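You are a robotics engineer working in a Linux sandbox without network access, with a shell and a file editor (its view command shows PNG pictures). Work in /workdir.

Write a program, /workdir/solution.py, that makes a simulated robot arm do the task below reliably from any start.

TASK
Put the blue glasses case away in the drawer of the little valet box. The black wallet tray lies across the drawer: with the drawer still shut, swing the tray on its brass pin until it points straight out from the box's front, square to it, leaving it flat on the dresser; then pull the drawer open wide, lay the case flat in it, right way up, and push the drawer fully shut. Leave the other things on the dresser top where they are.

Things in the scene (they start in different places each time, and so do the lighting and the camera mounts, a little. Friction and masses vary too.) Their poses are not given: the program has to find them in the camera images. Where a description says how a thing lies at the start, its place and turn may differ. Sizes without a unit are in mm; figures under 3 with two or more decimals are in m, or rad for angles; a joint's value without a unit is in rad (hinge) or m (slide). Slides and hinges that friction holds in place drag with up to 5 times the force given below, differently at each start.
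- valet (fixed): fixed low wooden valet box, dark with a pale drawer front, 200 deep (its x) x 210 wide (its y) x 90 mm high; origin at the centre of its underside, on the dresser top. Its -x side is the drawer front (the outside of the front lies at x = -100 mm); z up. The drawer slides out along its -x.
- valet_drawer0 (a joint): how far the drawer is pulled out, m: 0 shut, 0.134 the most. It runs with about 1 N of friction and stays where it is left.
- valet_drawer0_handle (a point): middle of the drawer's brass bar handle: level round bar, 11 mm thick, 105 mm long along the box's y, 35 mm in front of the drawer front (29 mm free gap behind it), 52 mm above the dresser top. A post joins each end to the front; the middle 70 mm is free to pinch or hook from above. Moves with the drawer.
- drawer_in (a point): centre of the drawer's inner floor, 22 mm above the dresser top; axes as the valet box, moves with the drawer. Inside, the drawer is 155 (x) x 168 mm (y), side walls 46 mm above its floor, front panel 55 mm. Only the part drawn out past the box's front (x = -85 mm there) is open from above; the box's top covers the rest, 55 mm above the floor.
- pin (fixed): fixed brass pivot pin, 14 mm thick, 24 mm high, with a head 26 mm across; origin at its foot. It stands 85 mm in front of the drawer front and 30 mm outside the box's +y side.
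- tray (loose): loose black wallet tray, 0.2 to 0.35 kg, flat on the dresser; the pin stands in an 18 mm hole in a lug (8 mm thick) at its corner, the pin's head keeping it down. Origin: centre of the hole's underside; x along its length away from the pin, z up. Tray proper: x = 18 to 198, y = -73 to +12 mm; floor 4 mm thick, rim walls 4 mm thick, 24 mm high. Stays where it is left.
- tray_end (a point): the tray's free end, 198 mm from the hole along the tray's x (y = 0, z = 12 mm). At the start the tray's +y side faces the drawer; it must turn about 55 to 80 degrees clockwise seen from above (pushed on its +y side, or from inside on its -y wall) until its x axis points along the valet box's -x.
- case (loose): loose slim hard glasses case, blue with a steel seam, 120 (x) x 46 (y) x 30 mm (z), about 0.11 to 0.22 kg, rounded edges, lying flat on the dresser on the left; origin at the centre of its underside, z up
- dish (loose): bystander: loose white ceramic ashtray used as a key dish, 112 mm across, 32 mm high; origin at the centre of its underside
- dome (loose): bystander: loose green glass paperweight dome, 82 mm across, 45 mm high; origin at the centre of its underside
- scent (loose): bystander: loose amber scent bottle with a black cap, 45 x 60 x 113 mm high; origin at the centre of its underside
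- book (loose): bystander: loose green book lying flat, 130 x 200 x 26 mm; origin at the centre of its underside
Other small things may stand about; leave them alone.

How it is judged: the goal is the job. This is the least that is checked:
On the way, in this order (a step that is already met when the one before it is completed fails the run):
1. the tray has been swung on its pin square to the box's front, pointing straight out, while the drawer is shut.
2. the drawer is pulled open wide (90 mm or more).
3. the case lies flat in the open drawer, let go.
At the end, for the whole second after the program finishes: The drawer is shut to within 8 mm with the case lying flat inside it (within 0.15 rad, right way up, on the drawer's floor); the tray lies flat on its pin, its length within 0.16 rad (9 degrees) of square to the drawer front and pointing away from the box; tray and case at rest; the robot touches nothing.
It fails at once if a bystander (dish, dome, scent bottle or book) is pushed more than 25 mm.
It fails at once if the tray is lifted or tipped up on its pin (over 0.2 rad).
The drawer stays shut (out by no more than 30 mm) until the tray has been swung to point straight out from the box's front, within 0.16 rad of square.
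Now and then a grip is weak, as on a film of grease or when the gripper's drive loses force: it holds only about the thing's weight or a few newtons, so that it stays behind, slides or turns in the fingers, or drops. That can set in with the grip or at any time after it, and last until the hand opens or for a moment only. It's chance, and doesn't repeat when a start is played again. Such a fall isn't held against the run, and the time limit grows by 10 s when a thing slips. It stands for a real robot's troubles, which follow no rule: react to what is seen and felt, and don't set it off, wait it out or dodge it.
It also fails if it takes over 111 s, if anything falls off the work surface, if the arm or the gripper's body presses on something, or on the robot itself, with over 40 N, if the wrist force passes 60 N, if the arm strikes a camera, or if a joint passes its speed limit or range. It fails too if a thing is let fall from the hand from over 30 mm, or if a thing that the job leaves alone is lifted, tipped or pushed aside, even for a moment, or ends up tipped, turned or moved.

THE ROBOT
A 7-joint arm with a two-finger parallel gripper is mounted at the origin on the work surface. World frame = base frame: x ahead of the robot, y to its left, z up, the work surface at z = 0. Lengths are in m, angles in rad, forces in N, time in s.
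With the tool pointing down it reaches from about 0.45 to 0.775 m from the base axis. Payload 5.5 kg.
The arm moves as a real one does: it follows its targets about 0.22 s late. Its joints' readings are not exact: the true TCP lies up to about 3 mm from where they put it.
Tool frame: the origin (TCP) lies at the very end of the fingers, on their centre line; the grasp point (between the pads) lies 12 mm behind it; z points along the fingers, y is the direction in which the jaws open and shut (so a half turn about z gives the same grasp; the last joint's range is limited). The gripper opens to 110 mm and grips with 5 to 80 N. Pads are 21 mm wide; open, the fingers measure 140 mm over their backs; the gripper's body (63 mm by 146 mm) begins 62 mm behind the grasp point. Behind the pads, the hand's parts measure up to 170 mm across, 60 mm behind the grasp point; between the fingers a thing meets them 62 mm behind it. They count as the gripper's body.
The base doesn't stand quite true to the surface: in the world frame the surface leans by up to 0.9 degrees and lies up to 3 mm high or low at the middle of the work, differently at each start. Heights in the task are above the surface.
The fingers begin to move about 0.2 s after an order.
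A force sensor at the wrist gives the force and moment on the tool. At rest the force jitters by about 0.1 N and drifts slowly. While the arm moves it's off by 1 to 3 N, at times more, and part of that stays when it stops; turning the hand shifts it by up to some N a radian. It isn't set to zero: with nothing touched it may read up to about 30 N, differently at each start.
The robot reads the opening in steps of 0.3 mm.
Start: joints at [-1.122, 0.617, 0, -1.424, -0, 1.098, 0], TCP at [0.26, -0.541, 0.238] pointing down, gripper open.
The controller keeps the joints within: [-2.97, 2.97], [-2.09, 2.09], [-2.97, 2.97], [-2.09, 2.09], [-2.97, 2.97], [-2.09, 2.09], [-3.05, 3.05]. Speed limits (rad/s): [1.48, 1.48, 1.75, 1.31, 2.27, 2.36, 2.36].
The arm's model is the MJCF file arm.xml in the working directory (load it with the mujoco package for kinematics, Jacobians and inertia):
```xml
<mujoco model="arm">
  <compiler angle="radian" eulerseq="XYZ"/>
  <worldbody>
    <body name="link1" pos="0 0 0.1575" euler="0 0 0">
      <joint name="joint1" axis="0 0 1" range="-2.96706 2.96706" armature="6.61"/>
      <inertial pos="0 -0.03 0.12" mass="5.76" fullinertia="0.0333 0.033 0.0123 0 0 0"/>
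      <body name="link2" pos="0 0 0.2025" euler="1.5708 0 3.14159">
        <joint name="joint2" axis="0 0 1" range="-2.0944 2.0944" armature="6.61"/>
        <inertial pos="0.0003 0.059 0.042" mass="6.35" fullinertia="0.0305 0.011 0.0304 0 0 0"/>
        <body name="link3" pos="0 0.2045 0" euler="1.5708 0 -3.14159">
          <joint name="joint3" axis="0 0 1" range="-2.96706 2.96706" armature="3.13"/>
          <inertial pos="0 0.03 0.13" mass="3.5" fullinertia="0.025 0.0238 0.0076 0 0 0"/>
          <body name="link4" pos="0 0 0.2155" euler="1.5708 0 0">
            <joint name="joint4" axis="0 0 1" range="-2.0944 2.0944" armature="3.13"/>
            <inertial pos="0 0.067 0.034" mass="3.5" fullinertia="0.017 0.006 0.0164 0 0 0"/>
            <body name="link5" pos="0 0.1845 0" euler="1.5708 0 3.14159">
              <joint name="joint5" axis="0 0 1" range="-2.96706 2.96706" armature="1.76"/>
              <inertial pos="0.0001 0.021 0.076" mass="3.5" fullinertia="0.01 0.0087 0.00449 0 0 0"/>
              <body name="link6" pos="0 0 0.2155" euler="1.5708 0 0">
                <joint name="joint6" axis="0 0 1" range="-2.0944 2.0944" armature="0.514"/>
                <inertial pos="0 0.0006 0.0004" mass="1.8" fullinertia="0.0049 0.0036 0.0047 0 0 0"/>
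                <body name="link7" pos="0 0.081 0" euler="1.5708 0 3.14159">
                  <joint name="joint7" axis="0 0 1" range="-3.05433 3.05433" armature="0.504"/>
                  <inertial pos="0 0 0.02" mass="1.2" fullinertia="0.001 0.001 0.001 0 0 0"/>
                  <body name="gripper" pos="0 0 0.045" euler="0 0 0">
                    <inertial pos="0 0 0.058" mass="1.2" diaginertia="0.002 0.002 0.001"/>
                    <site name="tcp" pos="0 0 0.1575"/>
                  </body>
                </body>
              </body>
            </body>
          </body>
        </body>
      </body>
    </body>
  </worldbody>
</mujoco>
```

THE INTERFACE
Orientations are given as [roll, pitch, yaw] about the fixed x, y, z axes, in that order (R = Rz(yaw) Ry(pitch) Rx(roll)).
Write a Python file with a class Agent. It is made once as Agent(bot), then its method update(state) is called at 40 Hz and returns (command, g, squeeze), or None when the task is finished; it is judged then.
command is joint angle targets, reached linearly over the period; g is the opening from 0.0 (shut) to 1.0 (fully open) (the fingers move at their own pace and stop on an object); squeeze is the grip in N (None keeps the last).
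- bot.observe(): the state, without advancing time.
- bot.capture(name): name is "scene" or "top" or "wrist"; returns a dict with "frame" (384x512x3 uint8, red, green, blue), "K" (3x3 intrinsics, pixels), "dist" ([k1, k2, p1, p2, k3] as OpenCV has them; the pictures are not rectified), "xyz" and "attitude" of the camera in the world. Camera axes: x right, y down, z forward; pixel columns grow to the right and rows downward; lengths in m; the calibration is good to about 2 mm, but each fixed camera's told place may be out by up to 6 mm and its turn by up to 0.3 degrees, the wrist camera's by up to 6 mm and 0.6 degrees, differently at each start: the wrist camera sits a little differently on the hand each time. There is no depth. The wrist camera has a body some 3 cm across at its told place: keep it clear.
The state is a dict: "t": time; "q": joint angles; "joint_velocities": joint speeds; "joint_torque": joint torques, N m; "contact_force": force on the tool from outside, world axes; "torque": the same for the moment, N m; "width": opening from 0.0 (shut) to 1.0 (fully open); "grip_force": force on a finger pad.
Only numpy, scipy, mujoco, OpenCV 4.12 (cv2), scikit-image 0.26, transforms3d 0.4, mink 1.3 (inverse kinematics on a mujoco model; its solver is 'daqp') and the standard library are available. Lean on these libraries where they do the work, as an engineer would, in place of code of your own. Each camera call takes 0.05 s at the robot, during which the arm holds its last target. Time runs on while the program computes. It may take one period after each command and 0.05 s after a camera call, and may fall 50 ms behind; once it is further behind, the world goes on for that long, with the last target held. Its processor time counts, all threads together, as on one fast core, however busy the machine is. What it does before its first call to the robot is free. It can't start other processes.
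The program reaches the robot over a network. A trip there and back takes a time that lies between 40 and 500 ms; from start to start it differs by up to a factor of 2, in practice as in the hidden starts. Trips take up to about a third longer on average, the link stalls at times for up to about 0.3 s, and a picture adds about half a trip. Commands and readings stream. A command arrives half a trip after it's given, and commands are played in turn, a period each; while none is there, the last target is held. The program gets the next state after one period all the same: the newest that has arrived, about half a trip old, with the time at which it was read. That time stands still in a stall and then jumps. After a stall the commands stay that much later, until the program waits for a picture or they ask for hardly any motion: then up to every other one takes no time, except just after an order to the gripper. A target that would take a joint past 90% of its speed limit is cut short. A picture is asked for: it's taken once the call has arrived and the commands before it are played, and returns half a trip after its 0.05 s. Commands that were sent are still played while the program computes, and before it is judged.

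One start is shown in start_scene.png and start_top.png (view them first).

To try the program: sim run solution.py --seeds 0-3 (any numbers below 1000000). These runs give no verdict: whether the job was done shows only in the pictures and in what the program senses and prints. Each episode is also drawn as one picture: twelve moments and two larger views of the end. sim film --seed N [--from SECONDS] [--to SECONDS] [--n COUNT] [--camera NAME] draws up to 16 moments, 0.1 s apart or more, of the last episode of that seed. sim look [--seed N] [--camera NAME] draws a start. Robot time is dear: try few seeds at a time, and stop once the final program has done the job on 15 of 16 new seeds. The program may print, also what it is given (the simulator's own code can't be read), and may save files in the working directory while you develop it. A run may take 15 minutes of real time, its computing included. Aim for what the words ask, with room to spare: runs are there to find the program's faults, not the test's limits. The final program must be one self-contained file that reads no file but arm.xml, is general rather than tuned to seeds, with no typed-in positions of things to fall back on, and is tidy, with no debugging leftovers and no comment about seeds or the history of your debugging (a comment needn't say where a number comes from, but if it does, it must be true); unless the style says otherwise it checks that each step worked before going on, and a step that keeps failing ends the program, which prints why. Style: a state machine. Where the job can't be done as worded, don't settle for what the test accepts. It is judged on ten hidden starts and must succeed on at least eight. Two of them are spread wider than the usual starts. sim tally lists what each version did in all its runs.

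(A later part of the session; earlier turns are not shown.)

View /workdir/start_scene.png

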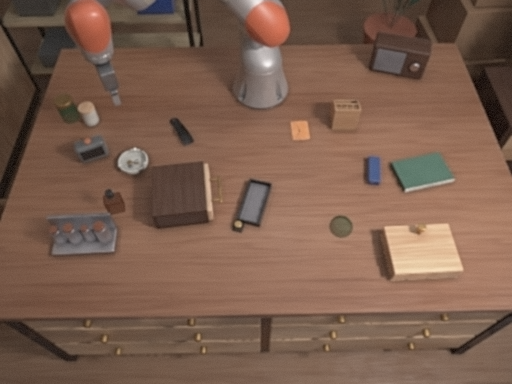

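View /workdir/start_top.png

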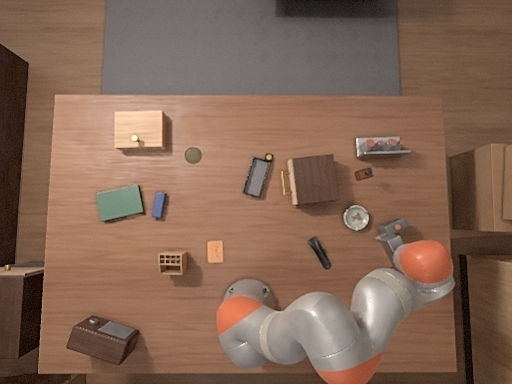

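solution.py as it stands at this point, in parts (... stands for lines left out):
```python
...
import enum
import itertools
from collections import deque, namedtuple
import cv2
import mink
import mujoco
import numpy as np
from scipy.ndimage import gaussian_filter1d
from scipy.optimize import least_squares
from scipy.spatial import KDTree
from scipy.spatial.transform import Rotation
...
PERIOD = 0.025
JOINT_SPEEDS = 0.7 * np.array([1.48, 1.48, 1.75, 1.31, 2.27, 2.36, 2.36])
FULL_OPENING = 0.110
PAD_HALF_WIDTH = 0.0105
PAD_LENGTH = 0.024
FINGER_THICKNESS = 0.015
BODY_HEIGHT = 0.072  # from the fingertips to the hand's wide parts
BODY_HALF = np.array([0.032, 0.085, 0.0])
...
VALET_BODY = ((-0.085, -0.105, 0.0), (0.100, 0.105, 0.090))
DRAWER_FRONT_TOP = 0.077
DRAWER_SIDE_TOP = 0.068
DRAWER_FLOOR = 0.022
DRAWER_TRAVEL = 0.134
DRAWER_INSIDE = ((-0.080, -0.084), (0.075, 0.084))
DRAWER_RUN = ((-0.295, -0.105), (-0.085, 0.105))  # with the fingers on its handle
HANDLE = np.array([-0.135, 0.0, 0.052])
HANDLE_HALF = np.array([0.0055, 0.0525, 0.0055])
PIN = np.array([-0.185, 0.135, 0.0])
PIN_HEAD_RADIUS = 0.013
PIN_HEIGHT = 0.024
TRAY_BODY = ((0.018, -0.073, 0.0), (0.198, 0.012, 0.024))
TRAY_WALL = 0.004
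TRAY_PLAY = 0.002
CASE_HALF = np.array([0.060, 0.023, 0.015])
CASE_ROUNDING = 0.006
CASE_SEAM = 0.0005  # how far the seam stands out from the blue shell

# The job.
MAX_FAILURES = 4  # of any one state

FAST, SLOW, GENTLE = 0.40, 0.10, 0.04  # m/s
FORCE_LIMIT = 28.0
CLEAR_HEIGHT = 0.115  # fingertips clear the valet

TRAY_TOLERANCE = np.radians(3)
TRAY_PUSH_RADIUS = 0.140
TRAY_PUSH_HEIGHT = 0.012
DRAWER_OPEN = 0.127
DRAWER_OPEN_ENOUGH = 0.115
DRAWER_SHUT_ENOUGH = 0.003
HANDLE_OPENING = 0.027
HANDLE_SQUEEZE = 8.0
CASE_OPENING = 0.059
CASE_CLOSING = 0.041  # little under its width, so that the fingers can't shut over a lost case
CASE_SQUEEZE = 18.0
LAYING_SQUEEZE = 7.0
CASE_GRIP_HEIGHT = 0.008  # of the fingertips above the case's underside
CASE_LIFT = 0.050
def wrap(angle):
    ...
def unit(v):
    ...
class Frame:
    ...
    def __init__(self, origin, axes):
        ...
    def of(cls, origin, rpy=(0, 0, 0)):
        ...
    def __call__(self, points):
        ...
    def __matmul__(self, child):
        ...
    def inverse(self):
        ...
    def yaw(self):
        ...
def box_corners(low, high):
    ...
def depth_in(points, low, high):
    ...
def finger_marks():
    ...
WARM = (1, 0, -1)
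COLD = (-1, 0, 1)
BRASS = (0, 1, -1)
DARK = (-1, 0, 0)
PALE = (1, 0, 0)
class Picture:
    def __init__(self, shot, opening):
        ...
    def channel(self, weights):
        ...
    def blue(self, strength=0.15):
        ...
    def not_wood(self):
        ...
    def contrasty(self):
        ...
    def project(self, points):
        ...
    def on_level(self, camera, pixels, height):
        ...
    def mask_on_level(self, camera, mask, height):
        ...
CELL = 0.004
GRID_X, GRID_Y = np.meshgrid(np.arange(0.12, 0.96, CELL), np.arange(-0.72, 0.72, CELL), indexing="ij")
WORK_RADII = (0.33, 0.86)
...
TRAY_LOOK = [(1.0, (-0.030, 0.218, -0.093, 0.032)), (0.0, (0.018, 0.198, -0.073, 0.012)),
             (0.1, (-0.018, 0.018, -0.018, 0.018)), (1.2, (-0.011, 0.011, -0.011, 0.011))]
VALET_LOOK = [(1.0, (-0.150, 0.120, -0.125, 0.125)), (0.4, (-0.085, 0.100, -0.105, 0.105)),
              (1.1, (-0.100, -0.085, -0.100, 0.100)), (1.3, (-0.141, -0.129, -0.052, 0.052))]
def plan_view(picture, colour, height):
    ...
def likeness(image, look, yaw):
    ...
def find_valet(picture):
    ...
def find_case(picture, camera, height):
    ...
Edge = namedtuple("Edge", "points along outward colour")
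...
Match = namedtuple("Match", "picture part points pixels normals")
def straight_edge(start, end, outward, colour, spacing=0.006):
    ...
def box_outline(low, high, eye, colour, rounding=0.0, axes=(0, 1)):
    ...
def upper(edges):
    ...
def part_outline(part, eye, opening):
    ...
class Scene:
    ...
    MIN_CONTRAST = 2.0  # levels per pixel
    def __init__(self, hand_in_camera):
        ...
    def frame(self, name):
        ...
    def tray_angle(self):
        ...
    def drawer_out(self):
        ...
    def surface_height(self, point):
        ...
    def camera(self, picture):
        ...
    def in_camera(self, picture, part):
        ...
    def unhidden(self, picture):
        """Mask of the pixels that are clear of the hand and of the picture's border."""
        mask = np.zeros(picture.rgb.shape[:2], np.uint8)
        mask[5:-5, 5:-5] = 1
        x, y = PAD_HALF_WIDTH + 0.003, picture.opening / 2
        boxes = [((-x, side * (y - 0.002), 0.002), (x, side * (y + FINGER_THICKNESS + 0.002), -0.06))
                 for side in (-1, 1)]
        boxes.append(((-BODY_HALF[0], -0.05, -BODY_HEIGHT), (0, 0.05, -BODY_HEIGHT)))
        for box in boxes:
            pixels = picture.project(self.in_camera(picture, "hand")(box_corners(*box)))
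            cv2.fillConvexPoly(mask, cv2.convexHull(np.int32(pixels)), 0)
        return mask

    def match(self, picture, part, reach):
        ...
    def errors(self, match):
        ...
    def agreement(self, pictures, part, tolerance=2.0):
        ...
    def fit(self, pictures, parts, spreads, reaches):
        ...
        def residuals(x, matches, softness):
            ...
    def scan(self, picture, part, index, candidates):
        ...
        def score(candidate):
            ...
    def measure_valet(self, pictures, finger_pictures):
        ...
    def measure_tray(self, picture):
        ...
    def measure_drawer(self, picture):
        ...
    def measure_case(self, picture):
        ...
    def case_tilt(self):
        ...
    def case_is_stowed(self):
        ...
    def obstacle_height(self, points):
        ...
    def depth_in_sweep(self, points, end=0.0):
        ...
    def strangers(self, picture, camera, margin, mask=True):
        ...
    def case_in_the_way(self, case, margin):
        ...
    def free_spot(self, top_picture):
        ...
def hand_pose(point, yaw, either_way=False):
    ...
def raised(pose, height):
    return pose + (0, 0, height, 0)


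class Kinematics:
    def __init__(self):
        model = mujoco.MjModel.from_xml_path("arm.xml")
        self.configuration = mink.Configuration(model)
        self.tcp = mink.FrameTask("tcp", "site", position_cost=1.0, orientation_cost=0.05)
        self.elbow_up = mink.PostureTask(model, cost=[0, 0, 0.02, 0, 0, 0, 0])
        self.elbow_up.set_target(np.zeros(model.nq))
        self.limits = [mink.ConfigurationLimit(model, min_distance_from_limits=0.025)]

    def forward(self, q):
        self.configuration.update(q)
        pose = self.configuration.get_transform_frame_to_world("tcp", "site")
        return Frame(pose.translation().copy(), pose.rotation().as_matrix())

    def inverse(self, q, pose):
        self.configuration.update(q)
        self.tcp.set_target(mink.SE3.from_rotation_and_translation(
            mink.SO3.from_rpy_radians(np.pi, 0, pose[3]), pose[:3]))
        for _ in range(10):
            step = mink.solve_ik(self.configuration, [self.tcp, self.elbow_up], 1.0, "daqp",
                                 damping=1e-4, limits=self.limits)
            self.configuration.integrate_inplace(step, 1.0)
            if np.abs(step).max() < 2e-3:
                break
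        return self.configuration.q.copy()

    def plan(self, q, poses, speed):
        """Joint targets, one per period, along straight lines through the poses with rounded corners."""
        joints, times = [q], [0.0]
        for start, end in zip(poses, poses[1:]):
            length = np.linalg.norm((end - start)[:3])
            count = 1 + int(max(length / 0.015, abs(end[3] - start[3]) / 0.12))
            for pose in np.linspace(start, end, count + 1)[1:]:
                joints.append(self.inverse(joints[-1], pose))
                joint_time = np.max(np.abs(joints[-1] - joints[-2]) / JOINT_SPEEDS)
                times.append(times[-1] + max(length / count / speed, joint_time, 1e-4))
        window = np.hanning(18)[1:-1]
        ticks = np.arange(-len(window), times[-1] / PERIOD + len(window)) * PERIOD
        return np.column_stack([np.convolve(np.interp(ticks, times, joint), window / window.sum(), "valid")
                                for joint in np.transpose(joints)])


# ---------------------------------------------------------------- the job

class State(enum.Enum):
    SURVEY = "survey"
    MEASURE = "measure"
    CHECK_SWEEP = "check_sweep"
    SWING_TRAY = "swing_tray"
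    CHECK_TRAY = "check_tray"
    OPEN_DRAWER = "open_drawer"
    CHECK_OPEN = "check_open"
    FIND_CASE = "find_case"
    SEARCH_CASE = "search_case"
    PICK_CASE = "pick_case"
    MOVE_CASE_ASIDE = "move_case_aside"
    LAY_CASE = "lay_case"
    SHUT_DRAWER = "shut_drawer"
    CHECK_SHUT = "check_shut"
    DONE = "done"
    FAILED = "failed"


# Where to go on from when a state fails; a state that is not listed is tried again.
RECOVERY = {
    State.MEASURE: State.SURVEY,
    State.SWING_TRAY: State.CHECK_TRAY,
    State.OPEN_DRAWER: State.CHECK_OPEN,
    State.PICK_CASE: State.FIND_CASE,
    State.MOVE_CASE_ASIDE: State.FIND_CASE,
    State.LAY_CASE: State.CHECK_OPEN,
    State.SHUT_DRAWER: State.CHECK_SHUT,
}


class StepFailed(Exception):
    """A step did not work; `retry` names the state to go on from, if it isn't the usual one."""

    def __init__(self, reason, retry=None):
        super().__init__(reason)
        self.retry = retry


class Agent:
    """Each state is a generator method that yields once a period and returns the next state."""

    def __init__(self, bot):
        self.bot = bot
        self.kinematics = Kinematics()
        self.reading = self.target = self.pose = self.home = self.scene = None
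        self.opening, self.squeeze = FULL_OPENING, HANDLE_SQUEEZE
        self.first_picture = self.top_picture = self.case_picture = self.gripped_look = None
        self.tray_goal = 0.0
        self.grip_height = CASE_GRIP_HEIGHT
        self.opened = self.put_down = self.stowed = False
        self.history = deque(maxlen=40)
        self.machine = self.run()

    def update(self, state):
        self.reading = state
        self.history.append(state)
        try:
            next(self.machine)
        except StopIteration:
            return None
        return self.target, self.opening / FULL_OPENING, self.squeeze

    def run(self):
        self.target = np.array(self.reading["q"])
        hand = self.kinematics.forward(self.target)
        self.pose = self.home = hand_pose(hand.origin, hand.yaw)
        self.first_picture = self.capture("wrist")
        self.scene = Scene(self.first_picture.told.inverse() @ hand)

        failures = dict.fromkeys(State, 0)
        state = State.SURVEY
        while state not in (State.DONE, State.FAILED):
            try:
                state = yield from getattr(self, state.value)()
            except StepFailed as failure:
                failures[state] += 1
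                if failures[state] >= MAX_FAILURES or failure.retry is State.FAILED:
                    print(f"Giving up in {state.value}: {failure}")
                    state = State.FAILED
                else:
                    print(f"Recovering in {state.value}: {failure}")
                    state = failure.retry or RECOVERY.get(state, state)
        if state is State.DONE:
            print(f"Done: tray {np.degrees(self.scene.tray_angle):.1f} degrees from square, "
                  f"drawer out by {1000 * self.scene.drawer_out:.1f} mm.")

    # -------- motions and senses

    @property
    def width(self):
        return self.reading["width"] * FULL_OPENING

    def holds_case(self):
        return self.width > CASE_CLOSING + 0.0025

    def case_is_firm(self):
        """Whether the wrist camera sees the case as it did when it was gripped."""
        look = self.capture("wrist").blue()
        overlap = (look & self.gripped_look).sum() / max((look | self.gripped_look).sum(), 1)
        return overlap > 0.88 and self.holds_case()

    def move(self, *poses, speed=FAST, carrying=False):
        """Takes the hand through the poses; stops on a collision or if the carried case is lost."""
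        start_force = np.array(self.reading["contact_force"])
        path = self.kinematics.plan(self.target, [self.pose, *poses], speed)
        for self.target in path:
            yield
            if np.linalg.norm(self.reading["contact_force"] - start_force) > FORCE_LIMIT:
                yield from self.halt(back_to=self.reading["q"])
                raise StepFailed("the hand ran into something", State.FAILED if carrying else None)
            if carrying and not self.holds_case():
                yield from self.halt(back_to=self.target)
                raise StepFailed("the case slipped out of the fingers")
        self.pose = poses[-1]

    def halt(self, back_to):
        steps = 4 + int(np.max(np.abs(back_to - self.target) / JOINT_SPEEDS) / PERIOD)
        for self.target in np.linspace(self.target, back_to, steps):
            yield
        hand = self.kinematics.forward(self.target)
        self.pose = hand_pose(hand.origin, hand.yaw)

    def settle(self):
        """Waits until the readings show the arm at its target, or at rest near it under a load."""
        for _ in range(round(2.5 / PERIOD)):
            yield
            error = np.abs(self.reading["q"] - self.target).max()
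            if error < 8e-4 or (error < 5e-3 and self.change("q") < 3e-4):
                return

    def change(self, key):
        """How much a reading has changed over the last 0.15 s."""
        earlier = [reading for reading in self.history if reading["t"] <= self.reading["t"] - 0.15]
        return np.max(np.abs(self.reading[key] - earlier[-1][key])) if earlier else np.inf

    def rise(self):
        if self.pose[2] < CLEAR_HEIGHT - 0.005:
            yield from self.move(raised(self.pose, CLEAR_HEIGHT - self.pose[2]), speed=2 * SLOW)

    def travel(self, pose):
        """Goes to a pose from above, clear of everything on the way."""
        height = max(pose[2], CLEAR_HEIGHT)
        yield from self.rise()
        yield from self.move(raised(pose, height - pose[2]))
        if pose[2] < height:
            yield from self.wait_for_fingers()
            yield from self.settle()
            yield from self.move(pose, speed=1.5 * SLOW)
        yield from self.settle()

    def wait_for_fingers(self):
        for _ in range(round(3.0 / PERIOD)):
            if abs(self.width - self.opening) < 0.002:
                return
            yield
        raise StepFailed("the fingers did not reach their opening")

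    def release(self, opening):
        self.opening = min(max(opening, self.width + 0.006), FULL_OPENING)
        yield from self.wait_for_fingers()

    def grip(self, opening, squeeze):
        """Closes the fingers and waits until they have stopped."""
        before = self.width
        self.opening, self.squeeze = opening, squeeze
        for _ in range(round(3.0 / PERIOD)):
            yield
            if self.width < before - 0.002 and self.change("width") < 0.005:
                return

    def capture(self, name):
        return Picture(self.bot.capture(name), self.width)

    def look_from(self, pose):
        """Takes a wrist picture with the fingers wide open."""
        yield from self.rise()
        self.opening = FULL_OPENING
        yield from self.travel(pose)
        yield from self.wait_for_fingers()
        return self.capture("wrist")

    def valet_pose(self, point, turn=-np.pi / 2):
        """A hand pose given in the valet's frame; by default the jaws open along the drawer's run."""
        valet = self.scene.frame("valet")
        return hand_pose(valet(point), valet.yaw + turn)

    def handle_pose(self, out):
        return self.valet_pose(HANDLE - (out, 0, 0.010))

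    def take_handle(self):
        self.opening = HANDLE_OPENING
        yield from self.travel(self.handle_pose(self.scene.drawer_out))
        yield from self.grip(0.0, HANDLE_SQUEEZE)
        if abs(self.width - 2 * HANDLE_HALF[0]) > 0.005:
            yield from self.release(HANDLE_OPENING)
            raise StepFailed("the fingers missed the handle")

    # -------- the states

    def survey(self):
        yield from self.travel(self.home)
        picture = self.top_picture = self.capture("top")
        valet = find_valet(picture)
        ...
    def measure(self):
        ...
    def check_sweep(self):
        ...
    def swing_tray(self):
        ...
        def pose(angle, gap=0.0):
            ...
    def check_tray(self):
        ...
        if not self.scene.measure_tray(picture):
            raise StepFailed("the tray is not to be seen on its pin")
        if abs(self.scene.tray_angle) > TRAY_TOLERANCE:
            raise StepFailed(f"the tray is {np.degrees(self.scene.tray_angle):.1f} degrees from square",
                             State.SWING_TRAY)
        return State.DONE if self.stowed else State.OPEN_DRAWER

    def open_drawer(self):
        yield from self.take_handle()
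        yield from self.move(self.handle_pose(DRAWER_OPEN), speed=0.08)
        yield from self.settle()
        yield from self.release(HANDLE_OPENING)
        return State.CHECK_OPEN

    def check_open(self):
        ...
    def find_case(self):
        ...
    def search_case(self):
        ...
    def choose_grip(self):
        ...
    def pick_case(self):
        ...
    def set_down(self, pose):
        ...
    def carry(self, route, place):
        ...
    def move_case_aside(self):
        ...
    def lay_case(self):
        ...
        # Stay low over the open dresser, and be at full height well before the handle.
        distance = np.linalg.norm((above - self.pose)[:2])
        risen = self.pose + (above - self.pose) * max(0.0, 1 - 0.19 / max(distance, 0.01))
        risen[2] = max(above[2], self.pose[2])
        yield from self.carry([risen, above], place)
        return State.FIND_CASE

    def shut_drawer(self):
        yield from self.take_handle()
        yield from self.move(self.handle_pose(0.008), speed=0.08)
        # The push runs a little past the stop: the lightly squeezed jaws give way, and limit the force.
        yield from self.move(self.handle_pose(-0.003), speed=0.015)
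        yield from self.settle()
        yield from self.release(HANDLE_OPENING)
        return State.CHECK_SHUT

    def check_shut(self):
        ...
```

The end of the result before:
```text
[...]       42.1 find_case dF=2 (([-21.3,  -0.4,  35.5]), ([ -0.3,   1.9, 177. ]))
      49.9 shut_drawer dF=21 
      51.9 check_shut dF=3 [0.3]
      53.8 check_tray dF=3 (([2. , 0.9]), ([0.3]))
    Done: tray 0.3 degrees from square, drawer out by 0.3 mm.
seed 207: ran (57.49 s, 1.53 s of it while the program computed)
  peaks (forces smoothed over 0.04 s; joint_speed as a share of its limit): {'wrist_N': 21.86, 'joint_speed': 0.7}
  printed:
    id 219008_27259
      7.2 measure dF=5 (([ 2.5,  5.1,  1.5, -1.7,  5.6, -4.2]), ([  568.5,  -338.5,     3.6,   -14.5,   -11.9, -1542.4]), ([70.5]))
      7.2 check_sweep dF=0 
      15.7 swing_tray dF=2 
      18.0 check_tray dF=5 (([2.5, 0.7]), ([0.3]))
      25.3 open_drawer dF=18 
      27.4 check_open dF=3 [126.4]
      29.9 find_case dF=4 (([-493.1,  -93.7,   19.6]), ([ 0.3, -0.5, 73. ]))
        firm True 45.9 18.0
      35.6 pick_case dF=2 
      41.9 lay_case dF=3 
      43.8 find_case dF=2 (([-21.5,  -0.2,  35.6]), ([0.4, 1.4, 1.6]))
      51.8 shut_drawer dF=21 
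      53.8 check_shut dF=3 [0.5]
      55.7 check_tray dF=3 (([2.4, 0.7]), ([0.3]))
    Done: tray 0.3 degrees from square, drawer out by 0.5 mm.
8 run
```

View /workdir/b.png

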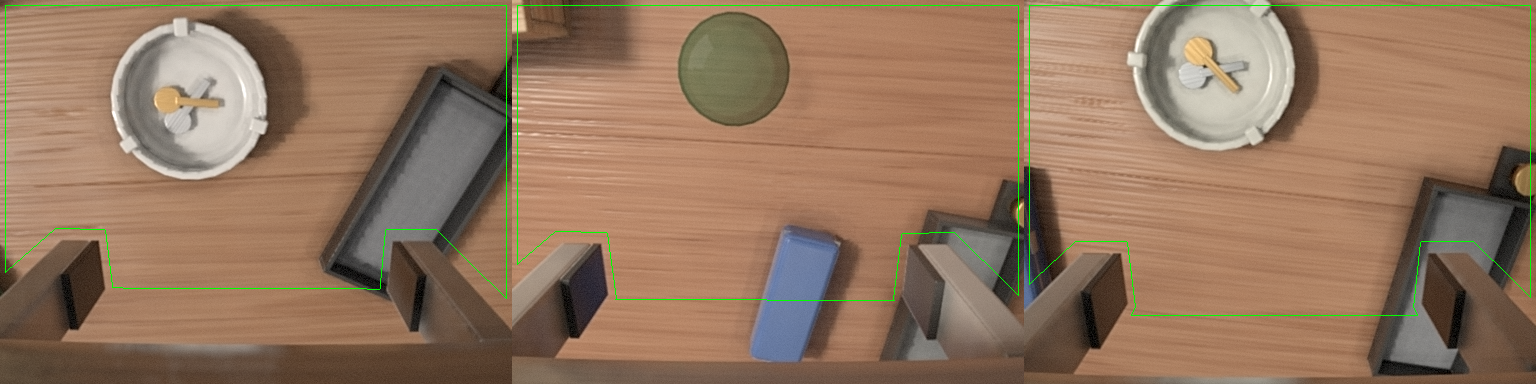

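```bash
cd /workdir; python - <<'E'
def rep(s,a,b):
    assert s.count(a)==1,a
    return s.replace(a,b)
s=open('solution.py').read()
s=rep(s,"boxes.append(((-BODY_HALF[0], -0.05, -BODY_HEIGHT), (0, 0.05, -BODY_HEIGHT)))","boxes.append(((-0.025, -0.05, -BODY_HEIGHT), (0, 0.05, -BODY_HEIGHT)))")
a=s.index("    def take_handle");b=s.index("    # -------- the states")
s=s[:a]+'''    def slide_drawer(self, *stages):
        """Takes the handle, moves it through stages of (how far out, speed), and lets it go."""
        self.opening = HANDLE_OPENING
        yield from self.travel(self.handle_pose(self.scene.drawer_out))
        yield from self.grip(0.0, HANDLE_SQUEEZE)
        try:
            if abs(self.width - 2 * HANDLE_HALF[0]) > 0.005:
                raise StepFailed("the fingers missed the handle")
            for out, speed in stages:
                yield from self.move(self.handle_pose(out), speed=speed)
            yield from self.settle()
        except StepFailed:
            yield from self.release(HANDLE_OPENING)
            raise
        yield from self.release(HANDLE_OPENING)

'''+s[b:]
a=s.index("    def open_drawer");b=s.index("        return State.CHECK_OPEN\n")
s=s[:a]+'''    def open_drawer(self):
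        yield from self.slide_drawer((DRAWER_OPEN, 0.08))
'''+s[b:]
a=s.index("    def shut_drawer");b=s.index("        return State.CHECK_SHUT\n")
s=s[:a]+'''    def shut_drawer(self):
        # The push runs a little past the stop: the lightly squeezed jaws give way, and limit the force.
        yield from self.slide_drawer((0.008, 0.08), (-0.003, 0.015))
'''+s[b:]
s=rep(s,"FORCE_LIMIT = 28.0","FORCE_LIMIT = 30.0");s=rep(s,"HANDLE_SQUEEZE = 8.0","HANDLE_SQUEEZE = 7.0")
open('solution.py','w').write(s)
E
cat > dev/fA.py <<'E'
_B=Agent
class Agent(_B):
    # case stays behind; then falls from low in transit; then is "not found" once
    k=0;tick=0;hid=False
    def pick_case(s):
        global CASE_LIFT
        s.k+=1;s.tick=0;CASE_LIFT=.022 if s.k==2 else .05
        return (yield from super().pick_case())
    def lay_case(s):
        if s.k==2:
            s.tick=0;p=s.pose+(0.03,-.08,0,.6);yield from s.carry([p],raised(p,-.02))
        return (yield from super().lay_case())
    def find_case(s):
        if s.k==2 and not s.hid:
            s.hid=True;s.scene.values['case'][:2]+=(0,-.3)
        return (yield from super().find_case())
    def update(s,st):
        r=super().update(st)
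        if r and s.opening==CASE_CLOSING:
            if s.k==1 and s.gripped_look is not None and s.tick<26: s.tick+=1;return r[0],.05/.11,r[2]
            if s.k==2 and s.st=='lay_case':
                s.tick+=1
                if 16<s.tick<24: return r[0],.054/.11,r[2]
        return r
E
cat > dev/fB.py <<'E'
_B=Agent
class Agent(_B):
    # tray overshoots; drawer stays half way; case ends up leaning on the drawer's wall
    a=b=c=0
    def swing_tray(s):
        s.a+=1;s.tray_goal=-.12 if s.a==1 else 0.
        return (yield from super().swing_tray())
    def open_drawer(s):
        global DRAWER_OPEN
        s.b+=1;DRAWER_OPEN=.06 if s.b==1 else .127
        return (yield from super().open_drawer())
    def carry(s,route,place):
        s.c+=1
        if s.c==1:
            d=np.r_[s.scene.frame('valet').axes@(0,-.052,0),0.1];route=[route[0],route[1]+d];place=raised(place+d,.048)
        yield from super().carry(route,place)
E
cat solution.py dev/dbg.py dev/fA.py > dev/runA.py; cat solution.py dev/dbg.py dev/fB.py > dev/runB.py; sim run dev/runA.py --seeds 201;  sim run dev/runB.py --seeds 202
```

```text
seed 201: ran (87.52 s, 1.55 s of it while the program computed)
  peaks (forces smoothed over 0.04 s; joint_speed as a share of its limit): {'wrist_N': 17.3, 'joint_speed': 0.69}
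  printed:
    id 219098_2496
      0.7 survey dF=0 
      7.2 measure dF=4 (([ 1.3,  0.7, -2.2, -0.3, -3. , -9.6]), ([  555.7,  -329.6,    -3.5,    -0.7,    -0.8, -1539.3]), ([70.]))
      7.2 check_sweep dF=0 
      15.5 swing_tray dF=4 
      17.9 check_tray dF=4 (([2.6, 0.6]), ([0.4]))
      24.8 open_drawer dF=15 
      26.8 check_open dF=3 [126.8]
      29.3 find_case dF=4 (([-516.5, -184.6,   15.7]), ([-0. , -2.6, 15.6]))
        firm False 41.1 0.0
      34.5 pick_case dF=2 
    Recovering in pick_case: the case slipped in the fingers
      36.4 find_case dF=2 (([-516.7, -183.8,   15.5]), ([ 0.3, -0.5, 15.7]))
        firm True 45.6 18.0
      41.2 pick_case dF=3 
      51.1 lay_case dF=16 
      54.0 find_case dF=4 (([278.7,  -9.5,  33.4]), ([   0. ,    0. , -178.2]))
    Recovering in find_case: the case is not where it was expected
      56.8 search_case dF=4 
      61.4 find_case dF=3 (([-394.7, -125.4,   14.1]), ([-0.2,  0.5, 60. ]))
    Recovering in find_case: the case does not lie where it should
        firm True 45.6 18.0
      66.5 pick_case dF=3 
      72.2 lay_case dF=3 
      74.2 find_case dF=2 (([-21.6,  -0.7,  34.3]), ([ 0.4, -1.1,  1.8]))
      81.9 shut_drawer dF=18 
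      83.9 check_shut dF=3 [0.6]
      85.6 check_tray dF=3 (([2.5, 0.7]), ([0.4]))
    Done: tray 0.4 degrees from square, drawer out by 0.6 mm.
seed 201 drawn, picture: /workdir/pics/film_28_201.png
1 run
seed 202: ran (83.32 s, 1.69 s of it while the program computed)
  peaks (forces smoothed over 0.04 s; joint_speed as a share of its limit): {'wrist_N': 22.57, 'joint_speed': 0.69}
  printed:
    id 219156_4066
      0.7 survey dF=0 
      7.1 measure dF=4 (([ 3.1, -2.9, -3.2,  0.5, -3.3,  0.2]), ([  538.8,  -345.4,    -2.1,   -10.4,    -4.7, -1510.9]), ([74.9]))
      7.1 check_sweep dF=0 
      15.9 swing_tray dF=3 
      18.3 check_tray dF=4 (([2.6, 0.3]), ([-6.5]))
    Recovering in check_tray: the tray is -6.5 degrees from square
      23.6 swing_tray dF=3 
      25.9 check_tray dF=4 (([ 0.2, -1.1]), ([0.7]))
      32.0 open_drawer dF=13 
      34.0 check_open dF=3 [59.7]
    Recovering in check_open: the drawer is out by only 60 mm
      39.8 open_drawer dF=15 
      41.8 check_open dF=3 [126.9]
      44.1 find_case dF=4 (([-444.4,  -85.6,   16.8]), ([ 0.5, -1.1, 51.9]))
        firm True 45.6 18.0
      49.5 pick_case dF=2 
      54.9 lay_case dF=3 
      58.1 find_case dF=2 (([-26.2, -29.6,  63. ]), ([-0.7, 27.7,  8.4]))
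    Recovering in find_case: the case does not lie where it should
        firm True 45.9 18.0
      63.3 pick_case dF=3 
      68.2 lay_case dF=23 
      70.1 find_case dF=2 (([-21. ,  23. ,  37.6]), ([ 0.4, -0.6,  3.4]))
      77.8 shut_drawer dF=17 
      79.8 check_shut dF=3 [0.7]
      81.6 check_tray dF=4 (([ 0.1, -1.1]), ([0.6]))
    Done: tray 0.6 degrees from square, drawer out by 0.7 mm.
seed 202 drawn, picture: /workdir/pics/film_29_202.png
1 run
```

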